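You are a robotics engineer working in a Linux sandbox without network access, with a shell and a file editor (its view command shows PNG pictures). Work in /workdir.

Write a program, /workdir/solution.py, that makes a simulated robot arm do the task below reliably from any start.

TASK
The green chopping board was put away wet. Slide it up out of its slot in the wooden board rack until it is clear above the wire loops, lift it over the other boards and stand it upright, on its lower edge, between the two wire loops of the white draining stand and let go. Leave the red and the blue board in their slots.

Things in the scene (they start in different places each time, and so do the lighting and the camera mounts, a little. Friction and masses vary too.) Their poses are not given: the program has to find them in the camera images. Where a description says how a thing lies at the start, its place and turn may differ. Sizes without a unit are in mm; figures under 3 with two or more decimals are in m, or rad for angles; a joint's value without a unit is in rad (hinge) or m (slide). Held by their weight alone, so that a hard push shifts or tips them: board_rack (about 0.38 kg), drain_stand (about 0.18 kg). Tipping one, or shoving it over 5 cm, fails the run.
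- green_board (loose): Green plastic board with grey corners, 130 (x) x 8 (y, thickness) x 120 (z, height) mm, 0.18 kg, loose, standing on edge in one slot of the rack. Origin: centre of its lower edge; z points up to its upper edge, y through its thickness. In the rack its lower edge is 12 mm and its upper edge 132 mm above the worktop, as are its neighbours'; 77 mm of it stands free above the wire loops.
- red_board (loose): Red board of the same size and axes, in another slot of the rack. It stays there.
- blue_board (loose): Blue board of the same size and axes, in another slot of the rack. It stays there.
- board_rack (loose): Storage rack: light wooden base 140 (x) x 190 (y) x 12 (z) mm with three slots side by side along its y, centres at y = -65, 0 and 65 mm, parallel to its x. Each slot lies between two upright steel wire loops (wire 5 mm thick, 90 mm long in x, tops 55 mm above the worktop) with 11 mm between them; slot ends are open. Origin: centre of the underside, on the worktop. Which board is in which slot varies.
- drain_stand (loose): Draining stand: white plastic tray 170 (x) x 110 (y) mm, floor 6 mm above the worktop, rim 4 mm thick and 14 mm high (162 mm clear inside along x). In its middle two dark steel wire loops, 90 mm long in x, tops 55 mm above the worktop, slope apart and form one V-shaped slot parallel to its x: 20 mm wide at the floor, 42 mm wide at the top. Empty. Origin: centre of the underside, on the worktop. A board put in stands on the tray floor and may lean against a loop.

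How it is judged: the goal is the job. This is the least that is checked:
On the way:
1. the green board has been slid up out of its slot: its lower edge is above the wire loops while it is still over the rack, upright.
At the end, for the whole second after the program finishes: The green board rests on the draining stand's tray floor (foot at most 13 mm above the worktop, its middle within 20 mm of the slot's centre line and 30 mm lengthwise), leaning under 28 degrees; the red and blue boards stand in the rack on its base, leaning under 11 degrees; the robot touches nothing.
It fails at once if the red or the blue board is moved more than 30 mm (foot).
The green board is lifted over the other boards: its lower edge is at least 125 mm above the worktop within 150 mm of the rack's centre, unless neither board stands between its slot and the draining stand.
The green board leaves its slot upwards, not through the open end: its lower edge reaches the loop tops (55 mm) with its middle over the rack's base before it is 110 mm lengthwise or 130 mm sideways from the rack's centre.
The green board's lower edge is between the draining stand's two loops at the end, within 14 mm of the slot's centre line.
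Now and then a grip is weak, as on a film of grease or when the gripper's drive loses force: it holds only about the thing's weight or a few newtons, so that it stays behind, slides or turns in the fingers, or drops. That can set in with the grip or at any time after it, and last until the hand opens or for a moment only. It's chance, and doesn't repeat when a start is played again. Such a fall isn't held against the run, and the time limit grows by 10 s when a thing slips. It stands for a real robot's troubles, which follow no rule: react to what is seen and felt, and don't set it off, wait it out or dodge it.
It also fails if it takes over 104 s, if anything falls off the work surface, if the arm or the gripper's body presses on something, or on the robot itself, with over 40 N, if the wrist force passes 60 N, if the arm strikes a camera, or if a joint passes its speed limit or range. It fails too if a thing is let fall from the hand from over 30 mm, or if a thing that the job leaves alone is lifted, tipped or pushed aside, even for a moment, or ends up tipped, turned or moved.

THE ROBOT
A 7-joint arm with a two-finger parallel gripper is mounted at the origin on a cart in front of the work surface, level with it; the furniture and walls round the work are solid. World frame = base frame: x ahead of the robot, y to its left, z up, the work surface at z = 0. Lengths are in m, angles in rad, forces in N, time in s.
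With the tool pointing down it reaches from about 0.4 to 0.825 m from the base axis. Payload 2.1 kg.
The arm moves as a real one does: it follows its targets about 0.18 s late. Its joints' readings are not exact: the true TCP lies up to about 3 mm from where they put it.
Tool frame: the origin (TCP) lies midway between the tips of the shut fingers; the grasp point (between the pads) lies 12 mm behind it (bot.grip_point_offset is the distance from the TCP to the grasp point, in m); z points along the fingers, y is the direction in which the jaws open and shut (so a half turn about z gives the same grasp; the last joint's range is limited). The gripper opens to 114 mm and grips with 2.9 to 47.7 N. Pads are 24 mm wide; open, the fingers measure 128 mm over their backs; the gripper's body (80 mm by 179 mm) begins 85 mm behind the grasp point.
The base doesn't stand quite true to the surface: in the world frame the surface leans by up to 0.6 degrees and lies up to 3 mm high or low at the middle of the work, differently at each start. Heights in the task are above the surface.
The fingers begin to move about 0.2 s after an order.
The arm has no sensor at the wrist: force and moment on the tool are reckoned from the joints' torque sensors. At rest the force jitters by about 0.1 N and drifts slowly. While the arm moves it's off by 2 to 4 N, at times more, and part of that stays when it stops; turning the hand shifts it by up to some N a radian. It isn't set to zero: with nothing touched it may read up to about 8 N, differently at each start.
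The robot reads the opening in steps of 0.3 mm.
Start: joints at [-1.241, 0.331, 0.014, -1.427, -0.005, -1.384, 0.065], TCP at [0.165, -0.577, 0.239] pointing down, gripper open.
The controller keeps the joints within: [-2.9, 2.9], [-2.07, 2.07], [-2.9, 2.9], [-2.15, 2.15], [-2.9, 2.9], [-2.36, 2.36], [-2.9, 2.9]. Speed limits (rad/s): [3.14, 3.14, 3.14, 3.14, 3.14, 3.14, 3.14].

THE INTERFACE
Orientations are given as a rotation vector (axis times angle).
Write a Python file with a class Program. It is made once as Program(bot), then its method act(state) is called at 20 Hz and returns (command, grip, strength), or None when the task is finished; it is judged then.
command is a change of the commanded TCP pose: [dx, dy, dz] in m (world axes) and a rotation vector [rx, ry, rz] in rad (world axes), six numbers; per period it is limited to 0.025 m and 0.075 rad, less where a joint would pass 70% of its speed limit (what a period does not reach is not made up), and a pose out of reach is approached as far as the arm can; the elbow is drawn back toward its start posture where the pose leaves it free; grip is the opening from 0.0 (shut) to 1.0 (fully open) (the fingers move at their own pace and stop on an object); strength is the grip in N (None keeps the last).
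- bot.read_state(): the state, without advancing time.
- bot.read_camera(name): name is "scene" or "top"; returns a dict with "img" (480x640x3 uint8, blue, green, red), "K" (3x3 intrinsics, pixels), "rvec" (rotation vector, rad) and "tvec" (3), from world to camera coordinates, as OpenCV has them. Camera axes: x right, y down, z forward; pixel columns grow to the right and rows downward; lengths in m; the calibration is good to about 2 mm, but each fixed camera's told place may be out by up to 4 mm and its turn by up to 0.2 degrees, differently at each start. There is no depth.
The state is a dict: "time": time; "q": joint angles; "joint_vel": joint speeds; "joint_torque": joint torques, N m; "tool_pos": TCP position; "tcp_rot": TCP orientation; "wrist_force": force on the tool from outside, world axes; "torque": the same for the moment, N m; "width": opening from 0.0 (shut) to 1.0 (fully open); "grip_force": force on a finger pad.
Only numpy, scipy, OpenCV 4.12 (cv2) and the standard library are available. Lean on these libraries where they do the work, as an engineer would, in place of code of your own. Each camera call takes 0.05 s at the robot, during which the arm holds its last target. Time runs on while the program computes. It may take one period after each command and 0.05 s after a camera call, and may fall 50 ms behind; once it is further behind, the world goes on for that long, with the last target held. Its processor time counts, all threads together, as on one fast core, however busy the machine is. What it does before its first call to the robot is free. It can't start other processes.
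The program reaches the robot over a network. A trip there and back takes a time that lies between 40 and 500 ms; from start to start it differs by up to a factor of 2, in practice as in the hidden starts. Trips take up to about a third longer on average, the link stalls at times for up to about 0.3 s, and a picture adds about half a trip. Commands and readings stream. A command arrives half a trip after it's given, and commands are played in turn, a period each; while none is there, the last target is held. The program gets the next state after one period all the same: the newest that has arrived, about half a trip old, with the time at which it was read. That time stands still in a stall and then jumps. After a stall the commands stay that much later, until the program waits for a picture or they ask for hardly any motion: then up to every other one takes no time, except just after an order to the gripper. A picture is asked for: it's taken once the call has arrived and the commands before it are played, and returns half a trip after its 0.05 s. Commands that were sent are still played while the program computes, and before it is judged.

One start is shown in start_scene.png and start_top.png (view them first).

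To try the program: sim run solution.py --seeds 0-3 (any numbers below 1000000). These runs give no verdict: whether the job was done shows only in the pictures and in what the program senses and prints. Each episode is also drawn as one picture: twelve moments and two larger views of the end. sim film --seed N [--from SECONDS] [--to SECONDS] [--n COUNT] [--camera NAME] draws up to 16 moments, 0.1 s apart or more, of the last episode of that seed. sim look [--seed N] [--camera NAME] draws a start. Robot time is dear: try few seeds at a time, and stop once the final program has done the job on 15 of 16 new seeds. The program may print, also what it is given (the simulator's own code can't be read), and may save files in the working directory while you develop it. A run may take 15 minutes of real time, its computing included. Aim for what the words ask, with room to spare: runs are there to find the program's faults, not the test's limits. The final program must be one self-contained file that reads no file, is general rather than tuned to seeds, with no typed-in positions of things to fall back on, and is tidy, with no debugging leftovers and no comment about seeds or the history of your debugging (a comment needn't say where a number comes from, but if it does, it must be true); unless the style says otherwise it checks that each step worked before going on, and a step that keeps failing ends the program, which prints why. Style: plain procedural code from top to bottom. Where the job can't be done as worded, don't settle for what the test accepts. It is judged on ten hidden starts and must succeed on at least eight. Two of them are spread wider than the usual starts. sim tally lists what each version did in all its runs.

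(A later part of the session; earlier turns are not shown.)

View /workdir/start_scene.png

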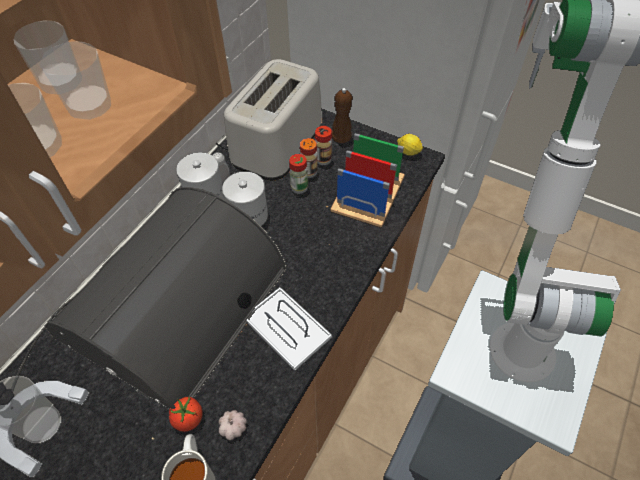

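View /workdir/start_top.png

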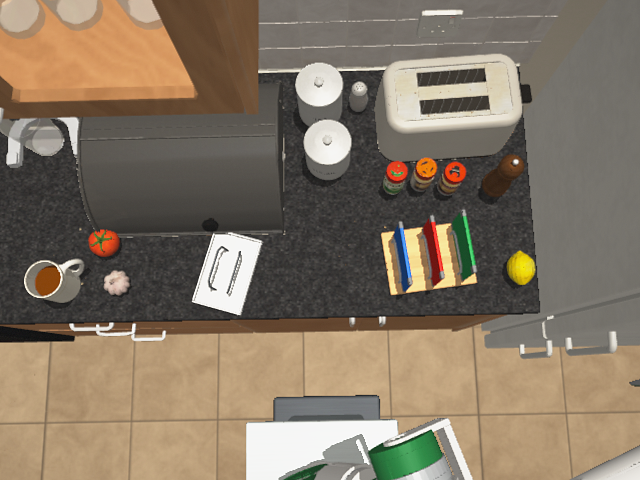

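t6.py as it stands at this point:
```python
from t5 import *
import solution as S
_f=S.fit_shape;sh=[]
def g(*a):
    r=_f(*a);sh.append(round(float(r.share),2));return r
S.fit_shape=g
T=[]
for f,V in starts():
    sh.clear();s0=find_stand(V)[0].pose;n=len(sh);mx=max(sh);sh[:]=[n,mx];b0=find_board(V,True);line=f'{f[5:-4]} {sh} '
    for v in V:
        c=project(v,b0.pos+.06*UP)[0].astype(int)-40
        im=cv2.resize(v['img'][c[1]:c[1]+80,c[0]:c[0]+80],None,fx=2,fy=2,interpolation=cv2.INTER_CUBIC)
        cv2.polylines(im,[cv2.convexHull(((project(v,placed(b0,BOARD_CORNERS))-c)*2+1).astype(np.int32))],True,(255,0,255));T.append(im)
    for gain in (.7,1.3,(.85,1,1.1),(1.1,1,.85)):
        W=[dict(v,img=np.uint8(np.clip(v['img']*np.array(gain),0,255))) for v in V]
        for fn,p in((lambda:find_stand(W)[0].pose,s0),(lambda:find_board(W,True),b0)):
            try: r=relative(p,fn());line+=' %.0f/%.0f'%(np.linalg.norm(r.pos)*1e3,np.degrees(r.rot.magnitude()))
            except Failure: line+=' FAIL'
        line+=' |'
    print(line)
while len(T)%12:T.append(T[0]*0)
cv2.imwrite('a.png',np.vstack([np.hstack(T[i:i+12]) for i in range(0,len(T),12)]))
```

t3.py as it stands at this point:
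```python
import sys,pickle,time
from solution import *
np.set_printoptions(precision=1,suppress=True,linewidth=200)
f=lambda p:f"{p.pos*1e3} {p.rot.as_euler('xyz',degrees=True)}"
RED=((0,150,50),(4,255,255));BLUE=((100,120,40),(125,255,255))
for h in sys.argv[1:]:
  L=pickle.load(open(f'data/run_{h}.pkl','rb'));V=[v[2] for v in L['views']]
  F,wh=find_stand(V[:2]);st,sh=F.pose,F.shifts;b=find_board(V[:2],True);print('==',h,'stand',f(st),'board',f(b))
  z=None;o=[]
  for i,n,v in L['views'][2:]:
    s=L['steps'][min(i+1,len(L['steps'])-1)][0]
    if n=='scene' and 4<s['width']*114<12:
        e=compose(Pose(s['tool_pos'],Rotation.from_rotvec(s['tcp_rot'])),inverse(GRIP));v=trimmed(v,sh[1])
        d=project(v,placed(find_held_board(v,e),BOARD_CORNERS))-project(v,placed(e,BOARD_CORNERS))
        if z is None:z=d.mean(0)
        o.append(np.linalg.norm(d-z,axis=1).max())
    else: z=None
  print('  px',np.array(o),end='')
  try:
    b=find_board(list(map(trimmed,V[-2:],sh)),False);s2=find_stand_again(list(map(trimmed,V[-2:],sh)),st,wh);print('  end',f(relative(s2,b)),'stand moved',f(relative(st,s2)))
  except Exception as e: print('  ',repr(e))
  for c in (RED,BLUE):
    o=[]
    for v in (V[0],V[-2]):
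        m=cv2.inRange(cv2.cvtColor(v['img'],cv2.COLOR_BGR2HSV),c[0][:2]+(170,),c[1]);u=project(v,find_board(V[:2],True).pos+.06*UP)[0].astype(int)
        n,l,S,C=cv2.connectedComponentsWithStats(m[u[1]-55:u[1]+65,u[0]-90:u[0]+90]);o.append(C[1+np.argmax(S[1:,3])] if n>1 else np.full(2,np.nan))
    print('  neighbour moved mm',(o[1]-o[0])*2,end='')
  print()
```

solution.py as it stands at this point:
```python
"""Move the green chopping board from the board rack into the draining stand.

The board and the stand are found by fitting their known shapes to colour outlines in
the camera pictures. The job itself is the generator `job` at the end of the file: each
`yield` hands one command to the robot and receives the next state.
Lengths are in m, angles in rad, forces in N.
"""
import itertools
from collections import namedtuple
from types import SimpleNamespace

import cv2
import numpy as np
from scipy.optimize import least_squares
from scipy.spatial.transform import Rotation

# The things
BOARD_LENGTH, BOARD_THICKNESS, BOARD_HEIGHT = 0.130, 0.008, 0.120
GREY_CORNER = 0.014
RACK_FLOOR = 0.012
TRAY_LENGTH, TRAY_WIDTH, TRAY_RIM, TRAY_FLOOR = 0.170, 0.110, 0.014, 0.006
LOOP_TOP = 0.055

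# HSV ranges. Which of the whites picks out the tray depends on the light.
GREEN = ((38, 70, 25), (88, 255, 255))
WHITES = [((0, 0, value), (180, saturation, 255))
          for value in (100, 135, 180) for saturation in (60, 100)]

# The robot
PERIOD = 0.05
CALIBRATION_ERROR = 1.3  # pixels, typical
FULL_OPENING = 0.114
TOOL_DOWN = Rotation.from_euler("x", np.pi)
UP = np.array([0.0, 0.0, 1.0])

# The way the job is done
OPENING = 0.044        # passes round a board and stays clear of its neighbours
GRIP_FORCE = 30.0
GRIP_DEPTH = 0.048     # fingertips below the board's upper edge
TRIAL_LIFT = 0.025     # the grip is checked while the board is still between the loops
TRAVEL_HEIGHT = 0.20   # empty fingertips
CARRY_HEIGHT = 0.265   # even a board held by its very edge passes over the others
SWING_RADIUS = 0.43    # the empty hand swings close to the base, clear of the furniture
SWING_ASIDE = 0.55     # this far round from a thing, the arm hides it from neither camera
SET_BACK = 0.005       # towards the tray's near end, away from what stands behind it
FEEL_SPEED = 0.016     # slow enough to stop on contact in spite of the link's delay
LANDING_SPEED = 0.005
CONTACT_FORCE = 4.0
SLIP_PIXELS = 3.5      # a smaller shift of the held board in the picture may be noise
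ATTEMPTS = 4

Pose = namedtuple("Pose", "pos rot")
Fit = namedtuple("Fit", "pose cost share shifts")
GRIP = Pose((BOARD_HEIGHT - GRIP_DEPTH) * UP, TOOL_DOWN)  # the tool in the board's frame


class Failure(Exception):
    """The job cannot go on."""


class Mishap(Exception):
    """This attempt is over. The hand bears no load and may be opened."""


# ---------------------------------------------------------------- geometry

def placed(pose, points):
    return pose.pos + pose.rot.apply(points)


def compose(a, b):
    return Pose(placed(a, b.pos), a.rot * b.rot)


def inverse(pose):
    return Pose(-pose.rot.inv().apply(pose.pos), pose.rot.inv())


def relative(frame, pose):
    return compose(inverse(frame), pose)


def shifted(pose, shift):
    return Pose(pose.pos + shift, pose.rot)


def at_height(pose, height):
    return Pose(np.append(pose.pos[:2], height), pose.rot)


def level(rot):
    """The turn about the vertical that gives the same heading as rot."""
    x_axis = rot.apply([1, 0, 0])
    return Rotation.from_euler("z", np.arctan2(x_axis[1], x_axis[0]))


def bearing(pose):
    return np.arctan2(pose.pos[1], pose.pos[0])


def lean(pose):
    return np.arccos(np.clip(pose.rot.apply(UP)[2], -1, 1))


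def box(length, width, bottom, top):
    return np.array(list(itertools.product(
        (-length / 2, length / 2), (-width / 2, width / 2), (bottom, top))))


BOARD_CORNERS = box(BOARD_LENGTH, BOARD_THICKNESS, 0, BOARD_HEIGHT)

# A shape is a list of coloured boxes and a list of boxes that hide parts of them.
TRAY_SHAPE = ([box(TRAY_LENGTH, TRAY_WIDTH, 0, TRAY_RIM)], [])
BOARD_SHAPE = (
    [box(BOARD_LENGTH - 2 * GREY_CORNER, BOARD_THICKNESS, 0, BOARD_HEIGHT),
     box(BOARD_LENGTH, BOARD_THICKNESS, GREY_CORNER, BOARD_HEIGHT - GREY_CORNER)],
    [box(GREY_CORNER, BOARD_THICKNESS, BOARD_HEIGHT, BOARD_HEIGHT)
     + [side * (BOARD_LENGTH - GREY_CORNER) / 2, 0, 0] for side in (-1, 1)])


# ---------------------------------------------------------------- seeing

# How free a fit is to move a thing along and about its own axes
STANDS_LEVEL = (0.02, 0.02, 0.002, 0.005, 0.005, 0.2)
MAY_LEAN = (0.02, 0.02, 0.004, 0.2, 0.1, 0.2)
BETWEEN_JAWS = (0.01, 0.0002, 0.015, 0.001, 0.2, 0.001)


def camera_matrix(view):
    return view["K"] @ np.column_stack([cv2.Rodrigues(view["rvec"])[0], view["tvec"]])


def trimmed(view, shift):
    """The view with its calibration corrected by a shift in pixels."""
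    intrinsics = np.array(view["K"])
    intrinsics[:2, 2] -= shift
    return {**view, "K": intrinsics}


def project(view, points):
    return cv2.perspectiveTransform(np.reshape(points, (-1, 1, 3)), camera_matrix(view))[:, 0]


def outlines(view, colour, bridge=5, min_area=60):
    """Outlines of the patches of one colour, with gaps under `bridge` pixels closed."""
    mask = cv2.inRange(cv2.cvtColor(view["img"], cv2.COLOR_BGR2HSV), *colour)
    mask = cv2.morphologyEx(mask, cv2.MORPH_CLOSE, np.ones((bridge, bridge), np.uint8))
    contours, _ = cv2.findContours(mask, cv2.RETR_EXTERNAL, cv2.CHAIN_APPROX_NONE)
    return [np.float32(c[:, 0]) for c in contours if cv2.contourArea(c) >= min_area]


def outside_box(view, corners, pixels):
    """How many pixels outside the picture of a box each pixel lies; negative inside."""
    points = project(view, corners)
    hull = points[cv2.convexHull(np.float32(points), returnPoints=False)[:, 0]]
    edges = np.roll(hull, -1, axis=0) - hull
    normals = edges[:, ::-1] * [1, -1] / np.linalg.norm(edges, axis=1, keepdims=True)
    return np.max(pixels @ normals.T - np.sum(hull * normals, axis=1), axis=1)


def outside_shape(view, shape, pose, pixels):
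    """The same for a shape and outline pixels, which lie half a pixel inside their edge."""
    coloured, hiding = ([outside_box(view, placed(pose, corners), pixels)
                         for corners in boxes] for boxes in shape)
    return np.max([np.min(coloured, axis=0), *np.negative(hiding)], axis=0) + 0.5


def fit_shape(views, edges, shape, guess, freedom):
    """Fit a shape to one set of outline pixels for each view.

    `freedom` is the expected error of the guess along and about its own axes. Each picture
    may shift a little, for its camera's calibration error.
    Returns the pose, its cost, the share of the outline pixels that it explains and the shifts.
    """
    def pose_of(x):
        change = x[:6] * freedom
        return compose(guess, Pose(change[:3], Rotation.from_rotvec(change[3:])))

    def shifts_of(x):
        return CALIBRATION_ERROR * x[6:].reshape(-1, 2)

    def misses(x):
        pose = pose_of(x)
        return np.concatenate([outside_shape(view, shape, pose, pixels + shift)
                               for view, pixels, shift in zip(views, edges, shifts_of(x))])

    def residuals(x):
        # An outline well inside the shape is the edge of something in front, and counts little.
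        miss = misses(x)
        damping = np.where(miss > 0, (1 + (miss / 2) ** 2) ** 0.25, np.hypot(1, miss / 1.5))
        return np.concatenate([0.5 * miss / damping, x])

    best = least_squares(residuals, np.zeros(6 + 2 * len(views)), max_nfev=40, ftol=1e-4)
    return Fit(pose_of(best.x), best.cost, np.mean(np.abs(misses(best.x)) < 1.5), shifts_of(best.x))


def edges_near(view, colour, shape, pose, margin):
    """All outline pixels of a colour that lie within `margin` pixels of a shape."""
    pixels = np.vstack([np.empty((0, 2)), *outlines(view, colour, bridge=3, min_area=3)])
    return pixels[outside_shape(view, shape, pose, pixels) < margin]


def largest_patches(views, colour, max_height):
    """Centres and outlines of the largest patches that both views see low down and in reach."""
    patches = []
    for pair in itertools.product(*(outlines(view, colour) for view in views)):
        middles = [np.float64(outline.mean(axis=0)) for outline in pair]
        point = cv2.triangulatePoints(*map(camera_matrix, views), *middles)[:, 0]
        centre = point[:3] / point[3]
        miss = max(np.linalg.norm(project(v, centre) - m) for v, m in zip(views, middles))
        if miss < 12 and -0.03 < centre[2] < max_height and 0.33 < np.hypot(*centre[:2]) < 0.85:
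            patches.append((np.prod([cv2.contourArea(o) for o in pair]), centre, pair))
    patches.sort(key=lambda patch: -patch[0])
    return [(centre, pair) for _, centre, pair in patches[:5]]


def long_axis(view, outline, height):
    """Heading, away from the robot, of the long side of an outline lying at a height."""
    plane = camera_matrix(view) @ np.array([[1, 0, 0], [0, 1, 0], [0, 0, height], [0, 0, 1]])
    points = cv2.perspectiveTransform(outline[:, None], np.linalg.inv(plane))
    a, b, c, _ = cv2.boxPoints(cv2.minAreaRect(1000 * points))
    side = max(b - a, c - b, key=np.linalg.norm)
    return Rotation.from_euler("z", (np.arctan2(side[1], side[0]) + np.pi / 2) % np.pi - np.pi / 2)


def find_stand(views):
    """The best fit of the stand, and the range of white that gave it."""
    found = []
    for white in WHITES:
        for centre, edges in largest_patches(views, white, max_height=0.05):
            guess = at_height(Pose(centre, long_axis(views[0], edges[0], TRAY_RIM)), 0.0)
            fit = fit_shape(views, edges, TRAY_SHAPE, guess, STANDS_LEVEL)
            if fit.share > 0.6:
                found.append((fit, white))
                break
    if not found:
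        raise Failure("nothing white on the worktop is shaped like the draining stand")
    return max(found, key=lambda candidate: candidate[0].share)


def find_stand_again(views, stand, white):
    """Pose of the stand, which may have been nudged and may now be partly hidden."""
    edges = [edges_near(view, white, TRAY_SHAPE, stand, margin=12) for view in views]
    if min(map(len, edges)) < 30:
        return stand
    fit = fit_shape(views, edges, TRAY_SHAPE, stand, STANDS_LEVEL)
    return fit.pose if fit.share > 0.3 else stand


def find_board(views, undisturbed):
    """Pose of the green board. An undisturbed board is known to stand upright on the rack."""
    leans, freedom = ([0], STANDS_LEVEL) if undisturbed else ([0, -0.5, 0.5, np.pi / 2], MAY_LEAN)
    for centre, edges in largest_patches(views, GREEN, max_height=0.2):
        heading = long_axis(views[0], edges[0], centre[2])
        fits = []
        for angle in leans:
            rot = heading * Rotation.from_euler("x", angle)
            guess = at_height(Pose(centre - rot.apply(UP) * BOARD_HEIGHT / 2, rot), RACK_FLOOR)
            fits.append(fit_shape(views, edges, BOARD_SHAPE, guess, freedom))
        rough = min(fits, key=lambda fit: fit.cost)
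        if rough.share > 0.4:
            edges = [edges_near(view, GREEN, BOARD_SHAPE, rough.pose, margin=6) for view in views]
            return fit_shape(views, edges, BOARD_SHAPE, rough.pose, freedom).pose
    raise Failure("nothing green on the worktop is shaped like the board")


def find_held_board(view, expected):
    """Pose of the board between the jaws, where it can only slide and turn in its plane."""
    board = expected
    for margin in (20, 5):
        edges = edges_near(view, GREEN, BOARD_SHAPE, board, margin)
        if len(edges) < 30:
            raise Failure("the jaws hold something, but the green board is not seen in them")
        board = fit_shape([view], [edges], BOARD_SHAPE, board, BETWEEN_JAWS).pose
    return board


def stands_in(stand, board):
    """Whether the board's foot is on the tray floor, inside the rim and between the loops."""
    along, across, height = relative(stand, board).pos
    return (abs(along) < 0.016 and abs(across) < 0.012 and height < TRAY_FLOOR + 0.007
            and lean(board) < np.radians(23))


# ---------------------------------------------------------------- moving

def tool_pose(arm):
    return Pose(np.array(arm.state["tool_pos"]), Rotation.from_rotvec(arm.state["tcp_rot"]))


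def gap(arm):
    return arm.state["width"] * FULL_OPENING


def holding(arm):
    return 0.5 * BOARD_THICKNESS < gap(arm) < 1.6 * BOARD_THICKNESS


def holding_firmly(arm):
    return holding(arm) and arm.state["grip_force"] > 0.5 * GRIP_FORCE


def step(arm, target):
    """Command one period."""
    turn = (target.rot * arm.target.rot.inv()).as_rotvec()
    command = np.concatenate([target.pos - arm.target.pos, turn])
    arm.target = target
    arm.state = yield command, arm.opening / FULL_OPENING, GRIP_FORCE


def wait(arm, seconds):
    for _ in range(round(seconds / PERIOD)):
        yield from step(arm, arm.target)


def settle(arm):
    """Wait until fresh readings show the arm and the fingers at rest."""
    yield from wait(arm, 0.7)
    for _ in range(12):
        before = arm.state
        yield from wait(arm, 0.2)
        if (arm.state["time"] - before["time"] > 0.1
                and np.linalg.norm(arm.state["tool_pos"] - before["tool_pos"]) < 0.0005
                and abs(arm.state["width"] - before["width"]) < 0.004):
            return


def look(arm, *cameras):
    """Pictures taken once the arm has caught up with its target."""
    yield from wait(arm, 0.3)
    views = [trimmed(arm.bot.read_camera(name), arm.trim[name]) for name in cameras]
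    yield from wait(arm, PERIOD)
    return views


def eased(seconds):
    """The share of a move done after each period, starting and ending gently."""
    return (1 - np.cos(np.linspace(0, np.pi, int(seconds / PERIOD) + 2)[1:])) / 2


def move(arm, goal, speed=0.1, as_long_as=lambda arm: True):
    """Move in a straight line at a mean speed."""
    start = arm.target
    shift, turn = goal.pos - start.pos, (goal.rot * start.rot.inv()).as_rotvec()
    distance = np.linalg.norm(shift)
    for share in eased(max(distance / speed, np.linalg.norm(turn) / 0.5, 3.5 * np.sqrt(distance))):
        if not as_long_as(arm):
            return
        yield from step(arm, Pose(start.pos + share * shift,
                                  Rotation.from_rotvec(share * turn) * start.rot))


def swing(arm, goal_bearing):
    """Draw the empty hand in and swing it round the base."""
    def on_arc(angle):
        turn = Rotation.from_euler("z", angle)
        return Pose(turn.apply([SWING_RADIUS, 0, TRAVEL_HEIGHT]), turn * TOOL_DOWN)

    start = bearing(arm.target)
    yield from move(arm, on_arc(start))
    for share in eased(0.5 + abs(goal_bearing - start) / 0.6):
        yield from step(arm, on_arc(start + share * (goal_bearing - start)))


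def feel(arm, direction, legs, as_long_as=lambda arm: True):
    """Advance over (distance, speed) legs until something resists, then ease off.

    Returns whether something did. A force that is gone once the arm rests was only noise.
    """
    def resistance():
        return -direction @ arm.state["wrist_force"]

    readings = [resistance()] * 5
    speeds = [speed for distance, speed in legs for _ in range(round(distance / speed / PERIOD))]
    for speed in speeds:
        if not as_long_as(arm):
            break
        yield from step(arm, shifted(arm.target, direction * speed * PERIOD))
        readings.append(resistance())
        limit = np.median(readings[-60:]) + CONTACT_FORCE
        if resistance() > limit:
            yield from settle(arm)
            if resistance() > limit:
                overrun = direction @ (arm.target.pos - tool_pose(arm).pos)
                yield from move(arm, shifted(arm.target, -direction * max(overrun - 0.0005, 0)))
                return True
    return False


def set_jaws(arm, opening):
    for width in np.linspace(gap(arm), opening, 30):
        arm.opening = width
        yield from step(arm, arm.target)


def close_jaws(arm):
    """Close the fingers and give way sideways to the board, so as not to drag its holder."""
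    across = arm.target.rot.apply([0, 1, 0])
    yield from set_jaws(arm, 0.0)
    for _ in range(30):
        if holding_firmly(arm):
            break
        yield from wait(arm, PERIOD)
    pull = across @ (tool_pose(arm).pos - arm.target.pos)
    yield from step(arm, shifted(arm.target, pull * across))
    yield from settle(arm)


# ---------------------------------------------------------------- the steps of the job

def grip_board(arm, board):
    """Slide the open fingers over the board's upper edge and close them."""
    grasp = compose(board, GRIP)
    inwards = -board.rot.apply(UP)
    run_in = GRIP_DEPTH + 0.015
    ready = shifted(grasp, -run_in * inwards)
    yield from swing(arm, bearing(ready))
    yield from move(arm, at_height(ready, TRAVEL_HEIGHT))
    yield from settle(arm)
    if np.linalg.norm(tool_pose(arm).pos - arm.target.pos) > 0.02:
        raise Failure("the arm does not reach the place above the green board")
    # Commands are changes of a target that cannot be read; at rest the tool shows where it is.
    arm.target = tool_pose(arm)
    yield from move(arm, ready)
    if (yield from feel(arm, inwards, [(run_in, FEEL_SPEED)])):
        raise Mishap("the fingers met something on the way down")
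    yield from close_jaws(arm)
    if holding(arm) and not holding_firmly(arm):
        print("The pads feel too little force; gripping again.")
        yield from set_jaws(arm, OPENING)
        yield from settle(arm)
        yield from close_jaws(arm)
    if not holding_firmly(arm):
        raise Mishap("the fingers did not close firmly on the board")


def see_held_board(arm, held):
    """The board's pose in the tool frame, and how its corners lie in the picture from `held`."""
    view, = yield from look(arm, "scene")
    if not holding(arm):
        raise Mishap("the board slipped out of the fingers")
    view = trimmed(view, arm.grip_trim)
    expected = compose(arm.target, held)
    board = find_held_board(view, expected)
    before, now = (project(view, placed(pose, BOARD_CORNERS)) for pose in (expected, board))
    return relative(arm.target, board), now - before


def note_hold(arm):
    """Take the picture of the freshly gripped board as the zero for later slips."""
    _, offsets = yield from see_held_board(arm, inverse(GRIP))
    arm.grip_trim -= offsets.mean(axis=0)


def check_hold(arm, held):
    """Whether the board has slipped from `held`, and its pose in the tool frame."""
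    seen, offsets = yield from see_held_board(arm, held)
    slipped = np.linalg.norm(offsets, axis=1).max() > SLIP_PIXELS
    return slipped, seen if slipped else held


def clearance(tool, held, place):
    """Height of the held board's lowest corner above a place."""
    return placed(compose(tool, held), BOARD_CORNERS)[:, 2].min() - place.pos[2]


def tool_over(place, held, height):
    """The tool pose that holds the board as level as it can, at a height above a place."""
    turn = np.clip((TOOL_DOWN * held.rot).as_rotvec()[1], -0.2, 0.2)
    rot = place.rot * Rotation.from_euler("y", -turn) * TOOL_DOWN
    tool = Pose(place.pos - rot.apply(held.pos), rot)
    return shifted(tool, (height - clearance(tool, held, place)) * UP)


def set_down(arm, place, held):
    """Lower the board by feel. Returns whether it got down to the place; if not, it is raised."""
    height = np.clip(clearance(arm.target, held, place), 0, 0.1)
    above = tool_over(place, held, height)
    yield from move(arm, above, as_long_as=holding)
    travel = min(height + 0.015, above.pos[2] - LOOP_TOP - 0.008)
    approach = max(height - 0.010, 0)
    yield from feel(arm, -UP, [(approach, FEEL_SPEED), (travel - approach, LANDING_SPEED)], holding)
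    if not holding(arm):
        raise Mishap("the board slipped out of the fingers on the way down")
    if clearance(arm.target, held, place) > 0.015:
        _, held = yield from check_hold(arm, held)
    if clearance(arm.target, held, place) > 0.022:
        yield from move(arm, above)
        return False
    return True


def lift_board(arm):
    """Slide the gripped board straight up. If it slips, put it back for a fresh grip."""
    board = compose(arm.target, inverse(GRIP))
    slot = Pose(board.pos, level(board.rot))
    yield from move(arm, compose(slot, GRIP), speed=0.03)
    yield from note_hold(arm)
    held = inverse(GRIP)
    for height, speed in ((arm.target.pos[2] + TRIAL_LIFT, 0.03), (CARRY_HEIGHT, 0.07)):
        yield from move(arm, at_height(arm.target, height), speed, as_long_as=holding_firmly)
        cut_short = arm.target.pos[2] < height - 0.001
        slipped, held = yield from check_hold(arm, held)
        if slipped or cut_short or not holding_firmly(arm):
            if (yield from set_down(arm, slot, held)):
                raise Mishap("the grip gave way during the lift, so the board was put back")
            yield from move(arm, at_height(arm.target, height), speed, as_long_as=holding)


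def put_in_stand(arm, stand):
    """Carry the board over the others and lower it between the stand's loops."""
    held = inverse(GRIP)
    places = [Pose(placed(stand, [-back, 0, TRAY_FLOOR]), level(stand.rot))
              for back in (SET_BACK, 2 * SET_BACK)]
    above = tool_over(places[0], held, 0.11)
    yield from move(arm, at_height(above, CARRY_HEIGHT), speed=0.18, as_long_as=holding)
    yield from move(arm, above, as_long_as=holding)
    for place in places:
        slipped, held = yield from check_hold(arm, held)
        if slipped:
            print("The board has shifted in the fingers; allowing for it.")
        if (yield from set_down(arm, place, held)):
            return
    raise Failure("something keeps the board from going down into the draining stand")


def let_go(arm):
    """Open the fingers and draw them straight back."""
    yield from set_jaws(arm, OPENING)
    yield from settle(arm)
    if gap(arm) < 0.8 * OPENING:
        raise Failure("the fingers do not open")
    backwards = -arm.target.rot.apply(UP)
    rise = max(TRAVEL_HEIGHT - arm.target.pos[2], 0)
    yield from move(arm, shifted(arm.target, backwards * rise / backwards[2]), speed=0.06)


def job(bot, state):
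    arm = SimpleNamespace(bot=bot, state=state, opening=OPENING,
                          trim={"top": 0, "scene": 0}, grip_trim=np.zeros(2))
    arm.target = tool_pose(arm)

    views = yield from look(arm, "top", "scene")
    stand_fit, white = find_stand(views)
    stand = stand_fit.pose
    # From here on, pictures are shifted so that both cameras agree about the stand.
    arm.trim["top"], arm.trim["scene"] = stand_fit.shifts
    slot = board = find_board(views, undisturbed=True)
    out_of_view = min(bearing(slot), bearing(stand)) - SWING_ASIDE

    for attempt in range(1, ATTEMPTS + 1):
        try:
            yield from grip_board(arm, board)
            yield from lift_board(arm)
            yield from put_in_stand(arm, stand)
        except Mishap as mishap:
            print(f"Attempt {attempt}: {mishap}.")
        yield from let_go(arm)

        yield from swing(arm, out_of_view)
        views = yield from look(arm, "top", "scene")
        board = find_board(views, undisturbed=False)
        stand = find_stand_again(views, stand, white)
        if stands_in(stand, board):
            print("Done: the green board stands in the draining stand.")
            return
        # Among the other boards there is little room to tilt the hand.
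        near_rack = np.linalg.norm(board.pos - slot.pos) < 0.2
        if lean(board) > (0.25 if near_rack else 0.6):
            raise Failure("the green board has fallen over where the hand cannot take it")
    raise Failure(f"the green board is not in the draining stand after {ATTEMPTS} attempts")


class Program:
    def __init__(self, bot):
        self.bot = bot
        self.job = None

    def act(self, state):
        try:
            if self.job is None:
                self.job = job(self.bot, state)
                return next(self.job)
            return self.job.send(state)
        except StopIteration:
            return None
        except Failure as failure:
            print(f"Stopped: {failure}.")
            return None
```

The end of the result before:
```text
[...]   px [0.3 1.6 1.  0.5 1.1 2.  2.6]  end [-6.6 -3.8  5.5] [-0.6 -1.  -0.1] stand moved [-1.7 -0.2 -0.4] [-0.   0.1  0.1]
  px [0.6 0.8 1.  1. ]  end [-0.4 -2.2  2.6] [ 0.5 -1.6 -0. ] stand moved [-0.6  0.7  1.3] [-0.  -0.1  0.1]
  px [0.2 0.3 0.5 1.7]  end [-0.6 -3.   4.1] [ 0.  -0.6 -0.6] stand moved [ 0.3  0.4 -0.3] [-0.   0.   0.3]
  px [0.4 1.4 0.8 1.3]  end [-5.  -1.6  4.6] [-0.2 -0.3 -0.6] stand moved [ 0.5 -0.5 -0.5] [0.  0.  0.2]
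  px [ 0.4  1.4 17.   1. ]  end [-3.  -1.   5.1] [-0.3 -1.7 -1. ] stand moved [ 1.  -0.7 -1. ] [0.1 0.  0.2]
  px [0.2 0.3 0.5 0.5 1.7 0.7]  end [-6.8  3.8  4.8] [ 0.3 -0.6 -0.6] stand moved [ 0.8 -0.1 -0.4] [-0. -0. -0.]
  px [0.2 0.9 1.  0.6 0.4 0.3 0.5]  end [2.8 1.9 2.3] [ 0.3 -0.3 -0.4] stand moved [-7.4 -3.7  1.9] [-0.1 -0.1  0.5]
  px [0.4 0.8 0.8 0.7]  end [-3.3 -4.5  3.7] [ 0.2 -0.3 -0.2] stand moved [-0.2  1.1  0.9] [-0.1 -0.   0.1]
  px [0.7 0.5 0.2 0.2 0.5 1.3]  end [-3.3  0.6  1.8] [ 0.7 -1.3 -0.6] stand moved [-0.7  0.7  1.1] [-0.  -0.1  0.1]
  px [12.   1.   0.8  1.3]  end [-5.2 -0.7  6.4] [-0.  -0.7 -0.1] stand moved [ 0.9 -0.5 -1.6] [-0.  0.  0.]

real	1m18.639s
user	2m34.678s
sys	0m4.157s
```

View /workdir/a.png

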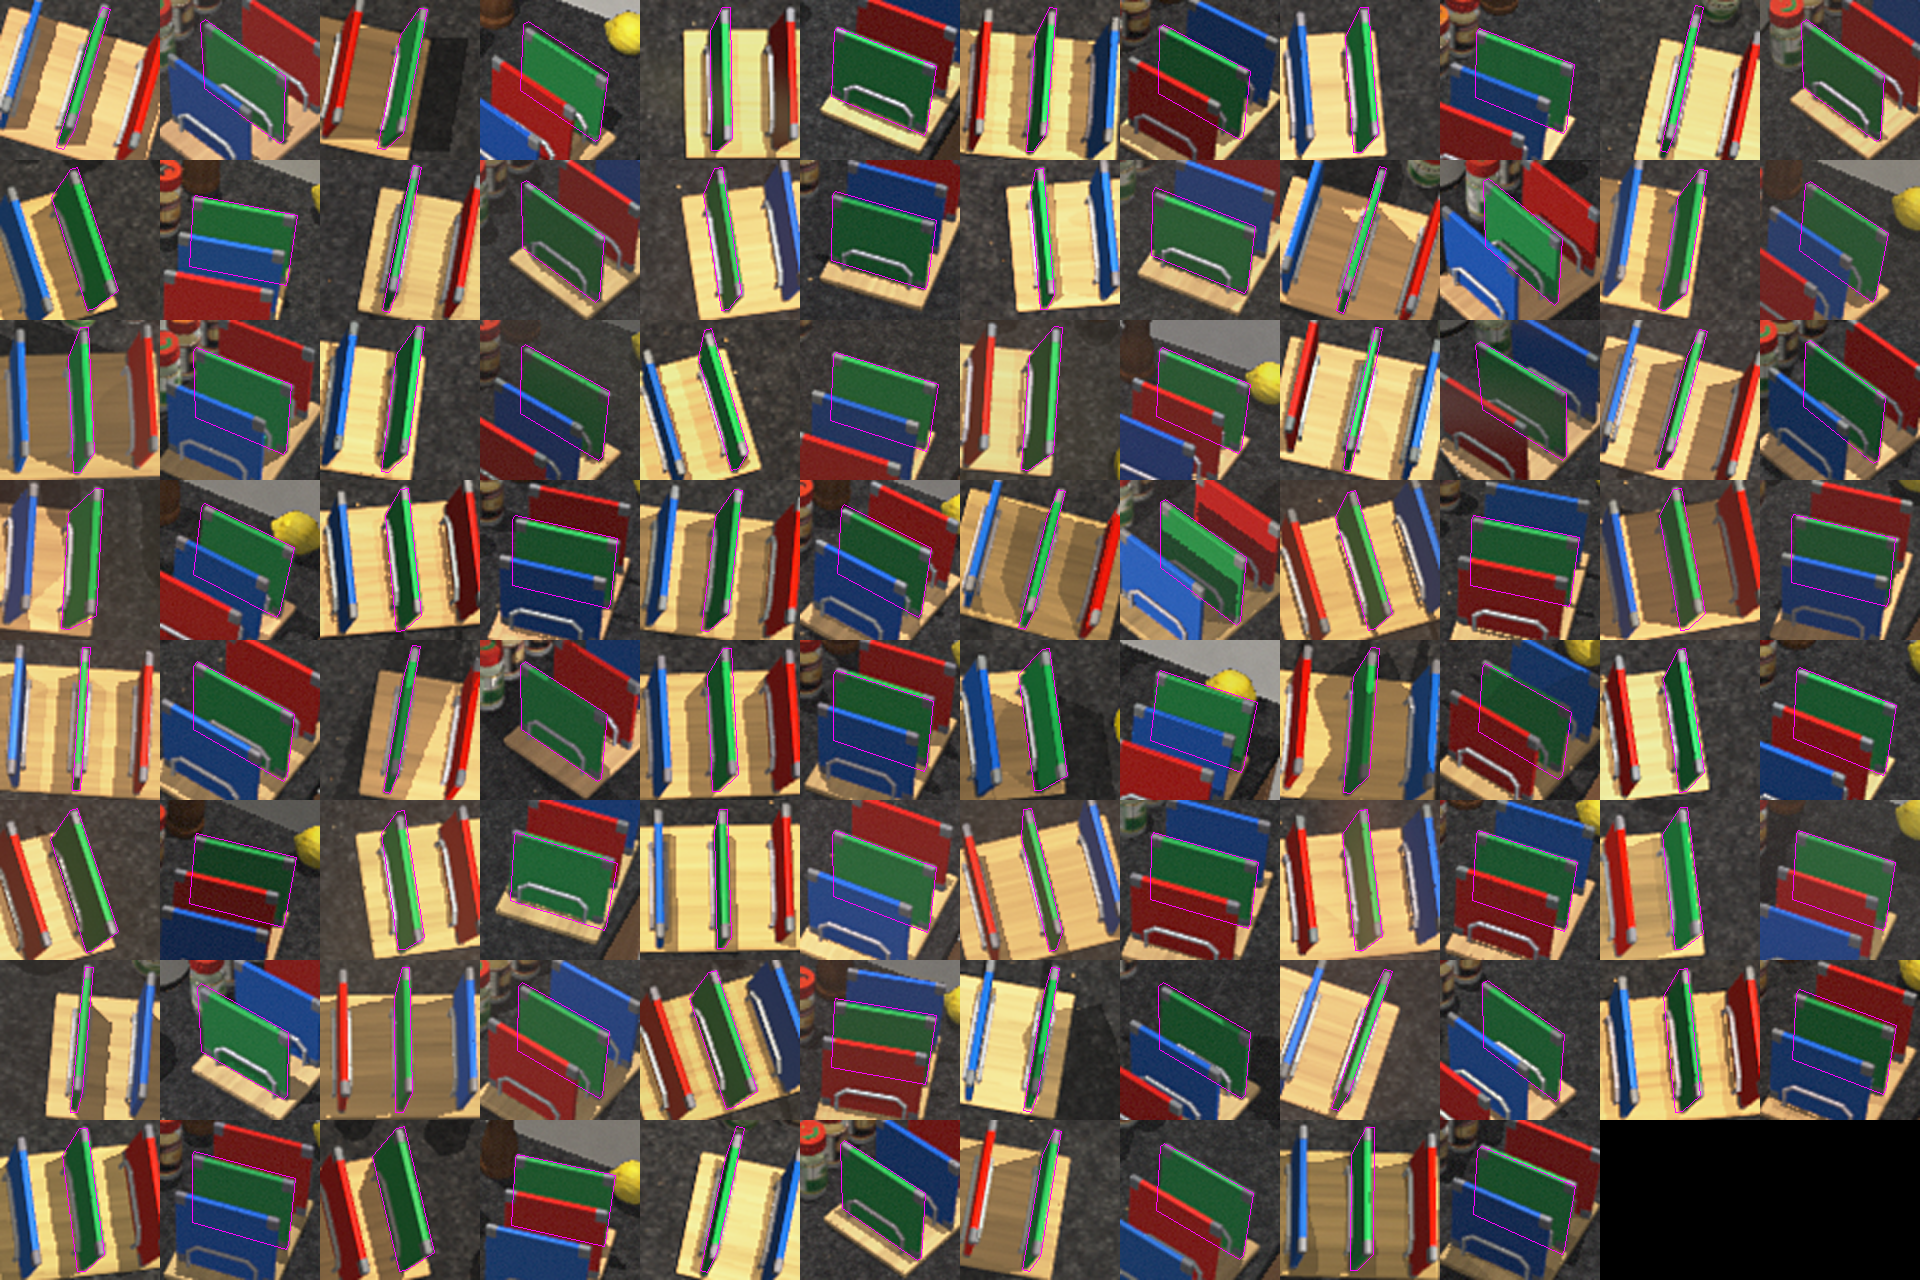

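```bash
cd /workdir; cat > t7.py <<'E'
import pickle
from solution import *
T=[]
for h,k in (('01657884',1),('03170393',2),('04605978',0),('01318818',0)):
    L=pickle.load(open(f'data/run_{h}.pkl','rb'));i,n,v=L['views'][2+k];s=L['steps'][i+1][0]
    e=compose(Pose(s['tool_pos'],Rotation.from_rotvec(s['tcp_rot'])),inverse(GRIP));b=find_held_board(v,e)
    c=project(v,e.pos+.06*UP)[0].astype(int)-60
    im=cv2.resize(v['img'][c[1]:c[1]+120,c[0]:c[0]+120],None,fx=4,fy=4,interpolation=0)
    cv2.polylines(im,[cv2.convexHull(((project(v,placed(b,BOARD_CORNERS))-c)*4+1.5).astype(np.int32))],True,(255,0,255))
    for q in edges_near(v,GREEN,BOARD_SHAPE,e,20): cv2.circle(im,tuple(((q-c)*4+2).astype(int)),1,(0,255,255),-1)
    T.append(im)
cv2.imwrite('b.png',np.hstack(T))
E
python3 t7.py
```

View /workdir/b.png

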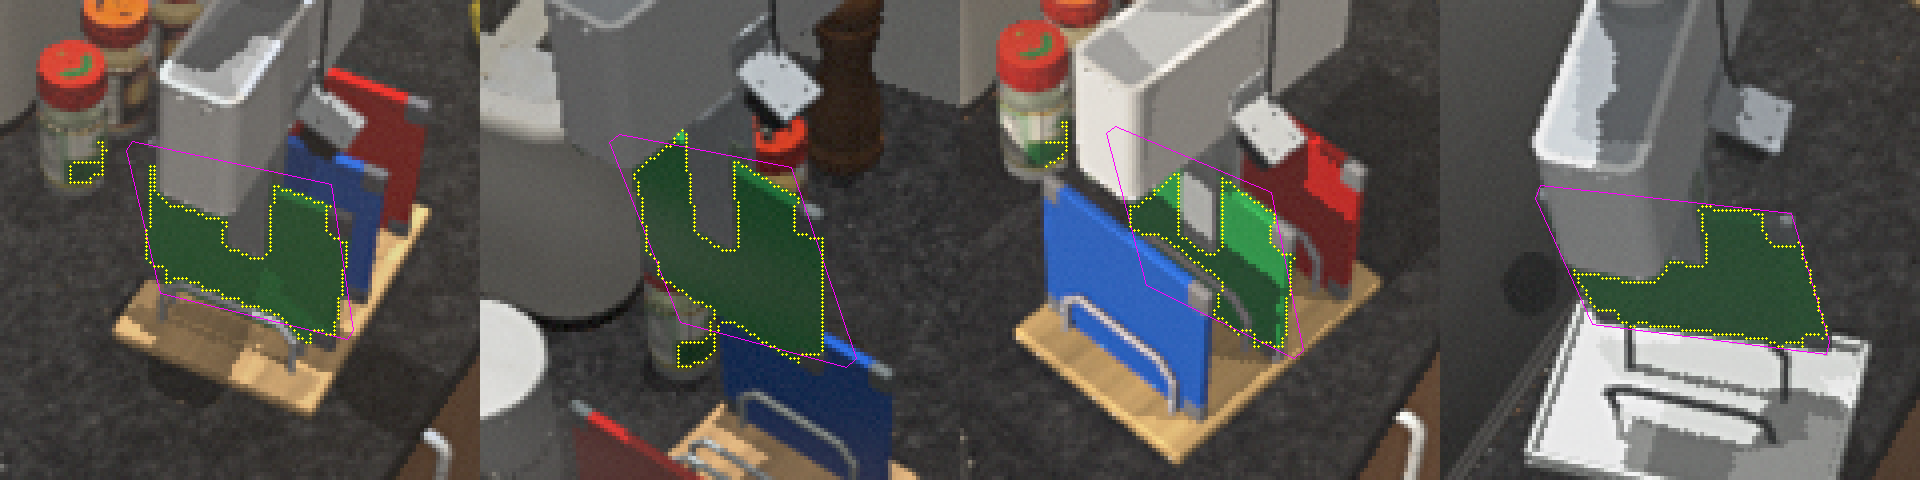

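```bash
cd /workdir; python3 - <<'E'
s=open('solution.py').read()
def rep(a,b):
    global s
    assert s.count(a)==1,(s.count(a),a); s=s.replace(a,b)
rep("((38, 70, 25), (88, 255, 255))","((43, 75, 25), (86, 255, 255))")
rep('''        # An outline well inside the shape is the edge of something in front, and counts little.
        miss = misses(x)
        damping = np.where(miss > 0, (1 + (miss / 2) ** 2) ** 0.25, np.hypot(1, miss / 1.5))
''','''        # Pixels far from the outline count little: inside it they are the edge of something
        # in front, outside it they belong to something else of the same colour.
        miss = misses(x)
        damping = np.hypot(1, miss / np.where(miss > 0, 2.5, 1.5))
''')
a=s.index("    board = expected\n");b=s.index("def stands_in")
s=s[:a]+'''    edges = edges_near(view, GREEN, BOARD_SHAPE, expected, margin=20)
    if len(edges) < 30:
        raise Failure("the jaws hold something, but the green board is not seen in them")
    fits = []
    for slide, turn in ((0, 0), (0.02, 0), (0.04, 0), (0.02, -0.2), (0.02, 0.2)):
        slip = Pose(slide * UP, Rotation.from_euler("y", turn))
        guess = compose(compose(expected, GRIP), compose(slip, inverse(GRIP)))
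        fits.append(fit_shape([view], [edges], BOARD_SHAPE, guess, BETWEEN_JAWS))
    # A slip along the line of sight hardly shows, so a slipped pose has to fit clearly better.
    best = min(fits, key=lambda fit: fit.cost)
    return best.pose if best.cost < fits[0].cost - 3 else fits[0].pose


'''+s[b:]
open('solution.py','w').write(s)
E
cat > t8.py <<'E'
import pickle,glob
from solution import *
np.set_printoptions(precision=1,suppress=True,linewidth=200)
for f in sorted(glob.glob('data/run*')):
    L=pickle.load(open(f,'rb'));o=[]
    W=L['views']
    for (i,n,v),prev in zip(W[2:],W[1:]):
        s=L['steps'][min(i+1,len(L['steps'])-1)][0]
        if n=='scene' and 4<s['width']*114<12 and len(o)<4:
            e=compose(Pose(s['tool_pos'],Rotation.from_rotvec(s['tcp_rot'])),inverse(GRIP))
            c=lambda p:project(v,placed(p,BOARD_CORNERS))
            v=trimmed(v,-(c(find_held_board(v,e))-c(e)).mean(0))
            o.append([(dz+e.pos[2]-find_held_board(v,shifted(e,dz*UP)).pos[2])*1e3 for dz in(.025,.04)])
        elif n=='scene' and prev[1]=='top' and v is not W[-1][2] and '00127464' not in f:
            b=find_board([prev[2],v],False);print('    relook',b.pos*1e3,b.rot.as_euler('xyz',degrees=True))
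    print(f[9:-4],np.array(o).T.round().ravel())
E
export OMP_NUM_THREADS=1 OPENBLAS_NUM_THREADS=1
python3 t3.py $(ls data | sed -n 's/run_\(.*\).pkl/\1/p') | grep px > o3.txt & python3 t8.py > o8.txt & python3 t6.py; wait; cat o3.txt o8.txt
```

```text
run_00127464 [13, 0.81, 0.86, 0.78]  0/0 0/0 | 0/0 0/0 | 2/0 1/0 | 4/0 0/0 |
run_00264700 [7, 0.87, 0.77, 0.78]  0/0 0/0 | 0/0 0/0 | 2/0 0/0 | 2/0 0/0 |
run_00275227 [6, 0.88, 0.89, 0.87]  3/0 0/0 | 3/0 0/0 | 1/0 1/0 | 1/0 1/1 |
run_00388664 [6, 1.0, 0.82, 0.81]  0/0 0/0 | 0/0 0/0 | 1/0 0/0 | 1/0 0/0 |
run_00398111 [13, 0.99, 0.67, 0.67]  2/0 0/0 | 3/0 0/0 | 0/0 0/0 | 0/0 0/0 |
run_00595663 [6, 0.88, 0.87, 0.69]  0/0 0/0 | 0/0 0/0 | 1/0 1/0 | 1/0 2/0 |
run_00973136 [6, 0.99, 0.76, 0.65]  1/0 0/0 | 0/0 0/0 | 1/0 0/0 | 0/0 1/0 |
run_01318818 [7, 0.99, 0.94, 0.9]  3/0 0/0 | 1/0 0/0 | 2/0 0/0 | 0/0 1/0 |
run_01399336 [6, 0.89, 0.84, 0.84]  0/0 0/0 | 0/0 0/0 | 1/0 1/0 | 1/0 0/0 |
run_01657884 [7, 0.92, 0.97, 0.95]  1/0 0/0 | 0/0 0/0 | 1/0 0/0 | 0/0 0/0 |
run_01769483 [6, 0.92, 0.87, 0.87]  0/0 0/0 | 0/0 0/0 | 1/0 0/0 | 0/0 0/0 |
run_01893407 [8, 0.92, 0.73, 0.73]  1/0 0/0 | 0/0 0/0 | 1/0 0/0 | 1/0 0/0 |
run_02184172 [7, 0.89, 0.77, 0.73]  2/0 0/0 | 1/0 0/0 | 1/0 0/0 | 0/0 1/0 |
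run_02675927 [6, 0.93, 0.74, 0.75]  3/0 0/0 | 0/0 0/0 | 3/0 0/0 | 2/0 0/0 |
run_03002659 [8, 0.86, 0.72, 0.74]  0/0 0/0 | 2/0 0/0 | 1/0 1/0 | 0/0 1/1 |
run_03169573 [6, 1.0, 0.66, 0.66]  1/0 0/0 | 0/0 0/0 | 1/0 0/0 | 1/0 1/0 |
run_03170393 [6, 0.92, 0.75, 0.76]  0/0 0/0 | 0/0 0/0 | 0/0 0/0 | 0/0 1/0 |
run_03386501 [7, 0.86, 0.86, 0.85]  0/0 0/0 | 0/0 0/0 | 1/0 0/0 | 1/0 0/0 |
run_03645844 [7, 0.91, 0.65, 0.65]  3/0 0/0 | 1/0 0/0 | 2/0 0/0 | 0/0 0/0 |
run_03757720 [6, 0.87, 0.66, 0.66]  4/0 0/0 | 0/0 0/0 | 2/0 1/0 | 0/0 1/0 |
run_04137246 [7, 0.9, 0.67, 0.67]  3/0 0/0 | 0/0 0/0 | 1/0 0/0 | 0/0 0/0 |
run_04605978 [8, 0.86, 0.86, 0.82]  2/0 0/0 | 5/0 0/0 | 3/0 0/0 | 0/0 1/0 |
s_00094988 [7, 0.93, 0.62, 0.58]  0/0 0/0 | 2/0 0/0 | 1/0 1/1 | 0/0 1/1 |
s_00174789 [9, 1.0, 0.65, 0.65]  1/0 0/0 | 0/0 0/0 | 1/0 1/0 | 0/0 1/1 |
s_00211938 [6, 0.92, 0.79, 0.8]  1/0 0/0 | 0/0 0/0 | 2/0 0/0 | 1/0 1/0 |
s_00318826 [7, 0.92, 0.97, 0.95]  0/0 0/0 | 0/0 0/0 | 1/0 0/0 | 0/0 0/0 |
s_00383575 [7, 0.78, 0.66, 0.66]  2/0 0/0 | 0/0 0/0 | 1/0 0/0 | 2/0 0/0 |
s_00774872 [6, 0.97, 0.63, 0.64]  0/0 0/0 | 0/0 0/0 | 1/0 0/0 | 0/0 1/0 |
s_01201375 [8, 1.0, 0.69, 0.68]  1/0 0/0 | 0/0 0/0 | 2/0 0/0 | 0/0 0/0 |
s_01277441 [6, 1.0, 0.67, 0.67]  3/0 0/0 | 1/0 0/0 | 1/0 0/0 | 1/0 1/0 |
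s_01304236 [6, 0.92, 0.61, 0.61]  0/0 0/0 | 0/0 0/0 | 1/0 1/0 | 0/0 1/0 |
s_01329686 [8, 0.94, 0.82, 0.83]  1/0 0/0 | 0/0 0/0 | 1/0 5/0 | 0/0 1/0 |
s_01708596 [7, 0.83, 0.82, 0.81]  0/0 0/0 | 2/0 0/0 | 1/0 0/0 | 1/0 0/0 |
s_01736843 [7, 0.97, 0.72, 0.71]  0/0 0/0 | 0/0 0/0 | 1/0 1/1 | 0/0 1/1 |
s_02151720 [6, 0.87, 0.59, 0.59]  1/0 0/0 | 2/0 0/0 | 1/0 0/0 | 2/0 1/0 |
s_02167778 [10, 1.0, 0.64, 0.64]  0/0 0/0 | 0/0 0/0 | 3/0 1/0 | 0/0 0/0 |
s_02171603 [13, 0.8, 0.95, 0.95]  1/0 0/0 | 0/0 0/0 | 2/0 1/0 | 0/0 1/0 |
s_02332625 [9, 0.93, 0.85, 0.84]  1/0 0/0 | 0/0 0/0 | 3/0 0/0 | 0/0 0/0 |
s_02337542 [6, 0.95, 0.73, 0.65]  3/0 0/0 | 0/0 0/0 | 2/0 0/0 | 0/0 0/0 |
s_02603089 [7, 1.0, 0.81, 0.8]  0/0 0/0 | 0/0 0/0 | 1/0 0/0 | 1/0 1/0 |
s_02959219 [7, 1.0, 0.86, 0.83]  1/0 0/0 | 1/0 0/0 | 1/0 1/0 | 0/0 1/0 |
s_03144747 [7, 1.0, 0.67, 0.66]  1/0 0/0 | 1/0 0/0 | 1/0 0/0 | 1/0 0/0 |
s_03463467 [6, 0.92, 0.66, 0.66]  1/0 0/0 | 3/0 0/0 | 0/0 0/0 | 0/0 0/0 |
s_03494564 [6, 1.0, 0.79, 0.76]  4/0 0/0 | 3/0 0/0 | 5/0 0/0 | 3/0 1/0 |
s_03939308 [6, 1.0, 0.97, 0.92]  1/0 0/0 | 0/0 0/0 | 2/0 5/0 | 0/0 0/0 |
s_03946544 [8, 0.92, 0.84, 0.84]  3/0 0/0 | 0/0 0/0 | 2/0 0/0 | 0/0 1/0 |
s_04547002 [6, 0.88, 0.69, 0.71]  4/0 0/0 | 0/0 0/0 | 5/0 0/0 | 4/0 0/0 |
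  px [0.5 0.1 0.1 0.5 0.7 0.8]  end [-4.7 -0.7  4.6] [ 0.3 -0.7 -0.2] stand moved [ 0.6 -0.4 -0.5] [ 0.  -0.  -0.1]
  px [0.4 0.3 1.9 1.2]  end [-2.4  2.3  5.2] [ 1.  -1.2 -0.4] stand moved [ 0.7  0.3 -1.1] [-0.   0.   0.3]
  px [0.5 1.1 1.2]   Failure('nothing green on the worktop is shaped like the board')
  px [0.1 0.6 1.2 1. ]  end [-0.6 -1.1  6. ] [ 0.5 -1.3 -0.7] stand moved [ 1.2 -0.8 -1.3] [0.  0.1 0.1]
  px [0.8 0.7 1.1 1.5]  end [-4.9 -1.7  6.7] [ 0.1 -1.6 -0.6] stand moved [ 1.9 -0.8 -2.4] [0.  0.1 0.2]
  px [0.4 1.2 0.5 0.8]  end [-6.6 -1.5  4.5] [-0.3 -0.8 -0.7] stand moved [ 0.8 -0.6 -1.1] [0.  0.1 0.1]
  px [0.3 0.9 1.1 1.3]  end [-5.3  2.2  5.3] [-0.  -0.3 -0.1] stand moved [ 0.5 -0.8 -0.4] [ 0.   0.  -0.1]
  px [5.7]  end [-8.7  2.   3.5] [ 0.4  0.3 -0.1] stand moved [-0.2  0.6  0.8] [-0.  -0.1 -0. ]
  px [0.4 0.4 0.8]   Failure('nothing green on the worktop is shaped like the board')
  px [0.3 0.9 0.5 1.  1.5 2.3 4. ]  end [-12.4  -0.8   3.7] [-0.2 -0.4  0.8] stand moved [ 4.1  3.1 -0.7] [-0.  0. -1.]
  px [0.2 0.5 1.1 0.9]  end [-6.8 -1.9  5.6] [-0.1 -1.2 -0.1] stand moved [ 1.3 -0.5 -1.7] [-0.1  0.1 -0.2]
  px [0.3 0.3 1.  0.9]  end [-3.6  1.1  3.9] [ 0.8 -0.7  0. ] stand moved [0.1 0.1 0.4] [-0. -0. -0.]
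  px [0.4 1.3 1.3 1.1 1.1 2.  2.5]  end [-6.9 -3.8  5.5] [-0.6 -0.8 -0.3] stand moved [-1.6 -0.3 -0.6] [0.  0.1 0. ]
  px [0.3 0.6 0.9 1.2]  end [-0.4 -2.   2.6] [ 0.5 -1.6 -0. ] stand moved [-0.4  0.4  0.9] [ 0.  -0.1  0. ]
  px [0.4 0.3 0.4 1.6]  end [-2.3 -1.7  5.3] [-0.2 -0.8 -0.6] stand moved [ 1.3 -0.8 -1.5] [0.1 0.  0.2]
  px [0.3 1.4 0.8 0.6]  end [-5.1 -1.4  4.8] [-0.3 -0.4 -0.5] stand moved [ 0.7 -0.8 -0.8] [0.  0.1 0.1]
  px [0.2 0.9 1.3 1.1]  end [-3.2 -0.8  5.2] [-0.3 -1.8 -0.9] stand moved [ 1.2 -1.  -1.4] [0.1 0.1 0.1]
  px [0.2 0.2 0.3 0.3 1.5 0.6]  end [-6.3  4.1  5.2] [ 0.3 -1.  -0.6] stand moved [ 1.  -0.4 -0.8] [ 0.   0.1 -0.1]
  px [0.2 0.5 0.5 0.6 0.5 0.5 0.7]  end [2.5 2.6 2.6] [ 0.3 -0.3 -0.4] stand moved [-7.2 -4.5  1. ] [-0.  -0.   0.4]
  px [0.4 0.9 0.7 0.8]  end [-3.3 -4.1  3.7] [ 0.2 -0.3 -0.2] stand moved [-0.   0.6  0.4] [-0.1  0.   0. ]
  px [0.6 0.5 0.4 0.4 0.5 1.2]  end [-3.6  0.9  1.9] [ 0.7 -1.4 -0.6] stand moved [-0.4  0.4  0.6] [-0. -0.  0.]
  px [0.1 0.5 0.3 1.8]  end [-5.  -0.7  6.1] [-0.  -0.8 -0.1] stand moved [ 0.9 -0.5 -1.6] [-0.  0.  0.]
00127464 [19. 14. 23. 23. 31. 27. 40. 41.]
00264700 [24. 24. 25. 25. 42. 42. 42. 46.]
00275227 [23. 24. 23. 41. 41. 41.]
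00388664 [23. 18. 24. 23. 41. 41. 41. 42.]
00398111 [23. 25. 24. 22. 40. 40. 41. 41.]
00595663 [21. 21. 23. 20. 33. 34. 40. 31.]
00973136 [24. 26. 25. 23. 41. 41. 41. 41.]
01318818 [20. 33.]
01399336 [24. 23. 24. 42. 41. 41.]
    relook [466.8 260.1   1.2] [-28.1   0.5   8.7]
01657884 [23. 23. 24. 23. 41. 41. 41. 41.]
    relook [553.4 -94.4  10.8] [ -0.4  -1.4 -16.4]
01769483 [21. 21. 23. 20. 40. 40. 40. 32.]
    relook [ 503.2 -280.3   12.4] [ -1.9  -1.1 -12.9]
01893407 [22. 22. 23. 23. 40. 40. 40. 41.]
    relook [ 542.  -169.    13.3] [-2.  -1.6 -0.3]
02184172 [22. 23. 22. 22. 39. 39. 39. 40.]
02675927 [23. 26. 23. 22. 41. 41. 41. 41.]
03002659 [22.  0. 24. 22. 40. 40. 40. 41.]
03169573 [22. 23. 23. 22. 40. 40. 40. 41.]
03170393 [21. 18. 23. 21. 40. 40. 40. 34.]
    relook [ 534.3 -149.4   15. ] [  3.   -1.2 -15.9]
03386501 [22. 22. 21. 13. 41. 41. 40. 40.]
    relook [459.5  90.4   4.8] [-28.5  -0.3  10.2]
03645844 [22. 22. 23. 21. 40. 40. 40. 40.]
03757720 [24. 24. 24. 23. 41. 41. 40. 41.]
    relook [ 512.4 -259.4    7.7] [-1.6 -1.8 -6.6]
04137246 [23. 26. 23. 26. 41. 41. 41. 41.]
04605978 [21. 22. 23. 21. 40. 40. 40. 41.]
```

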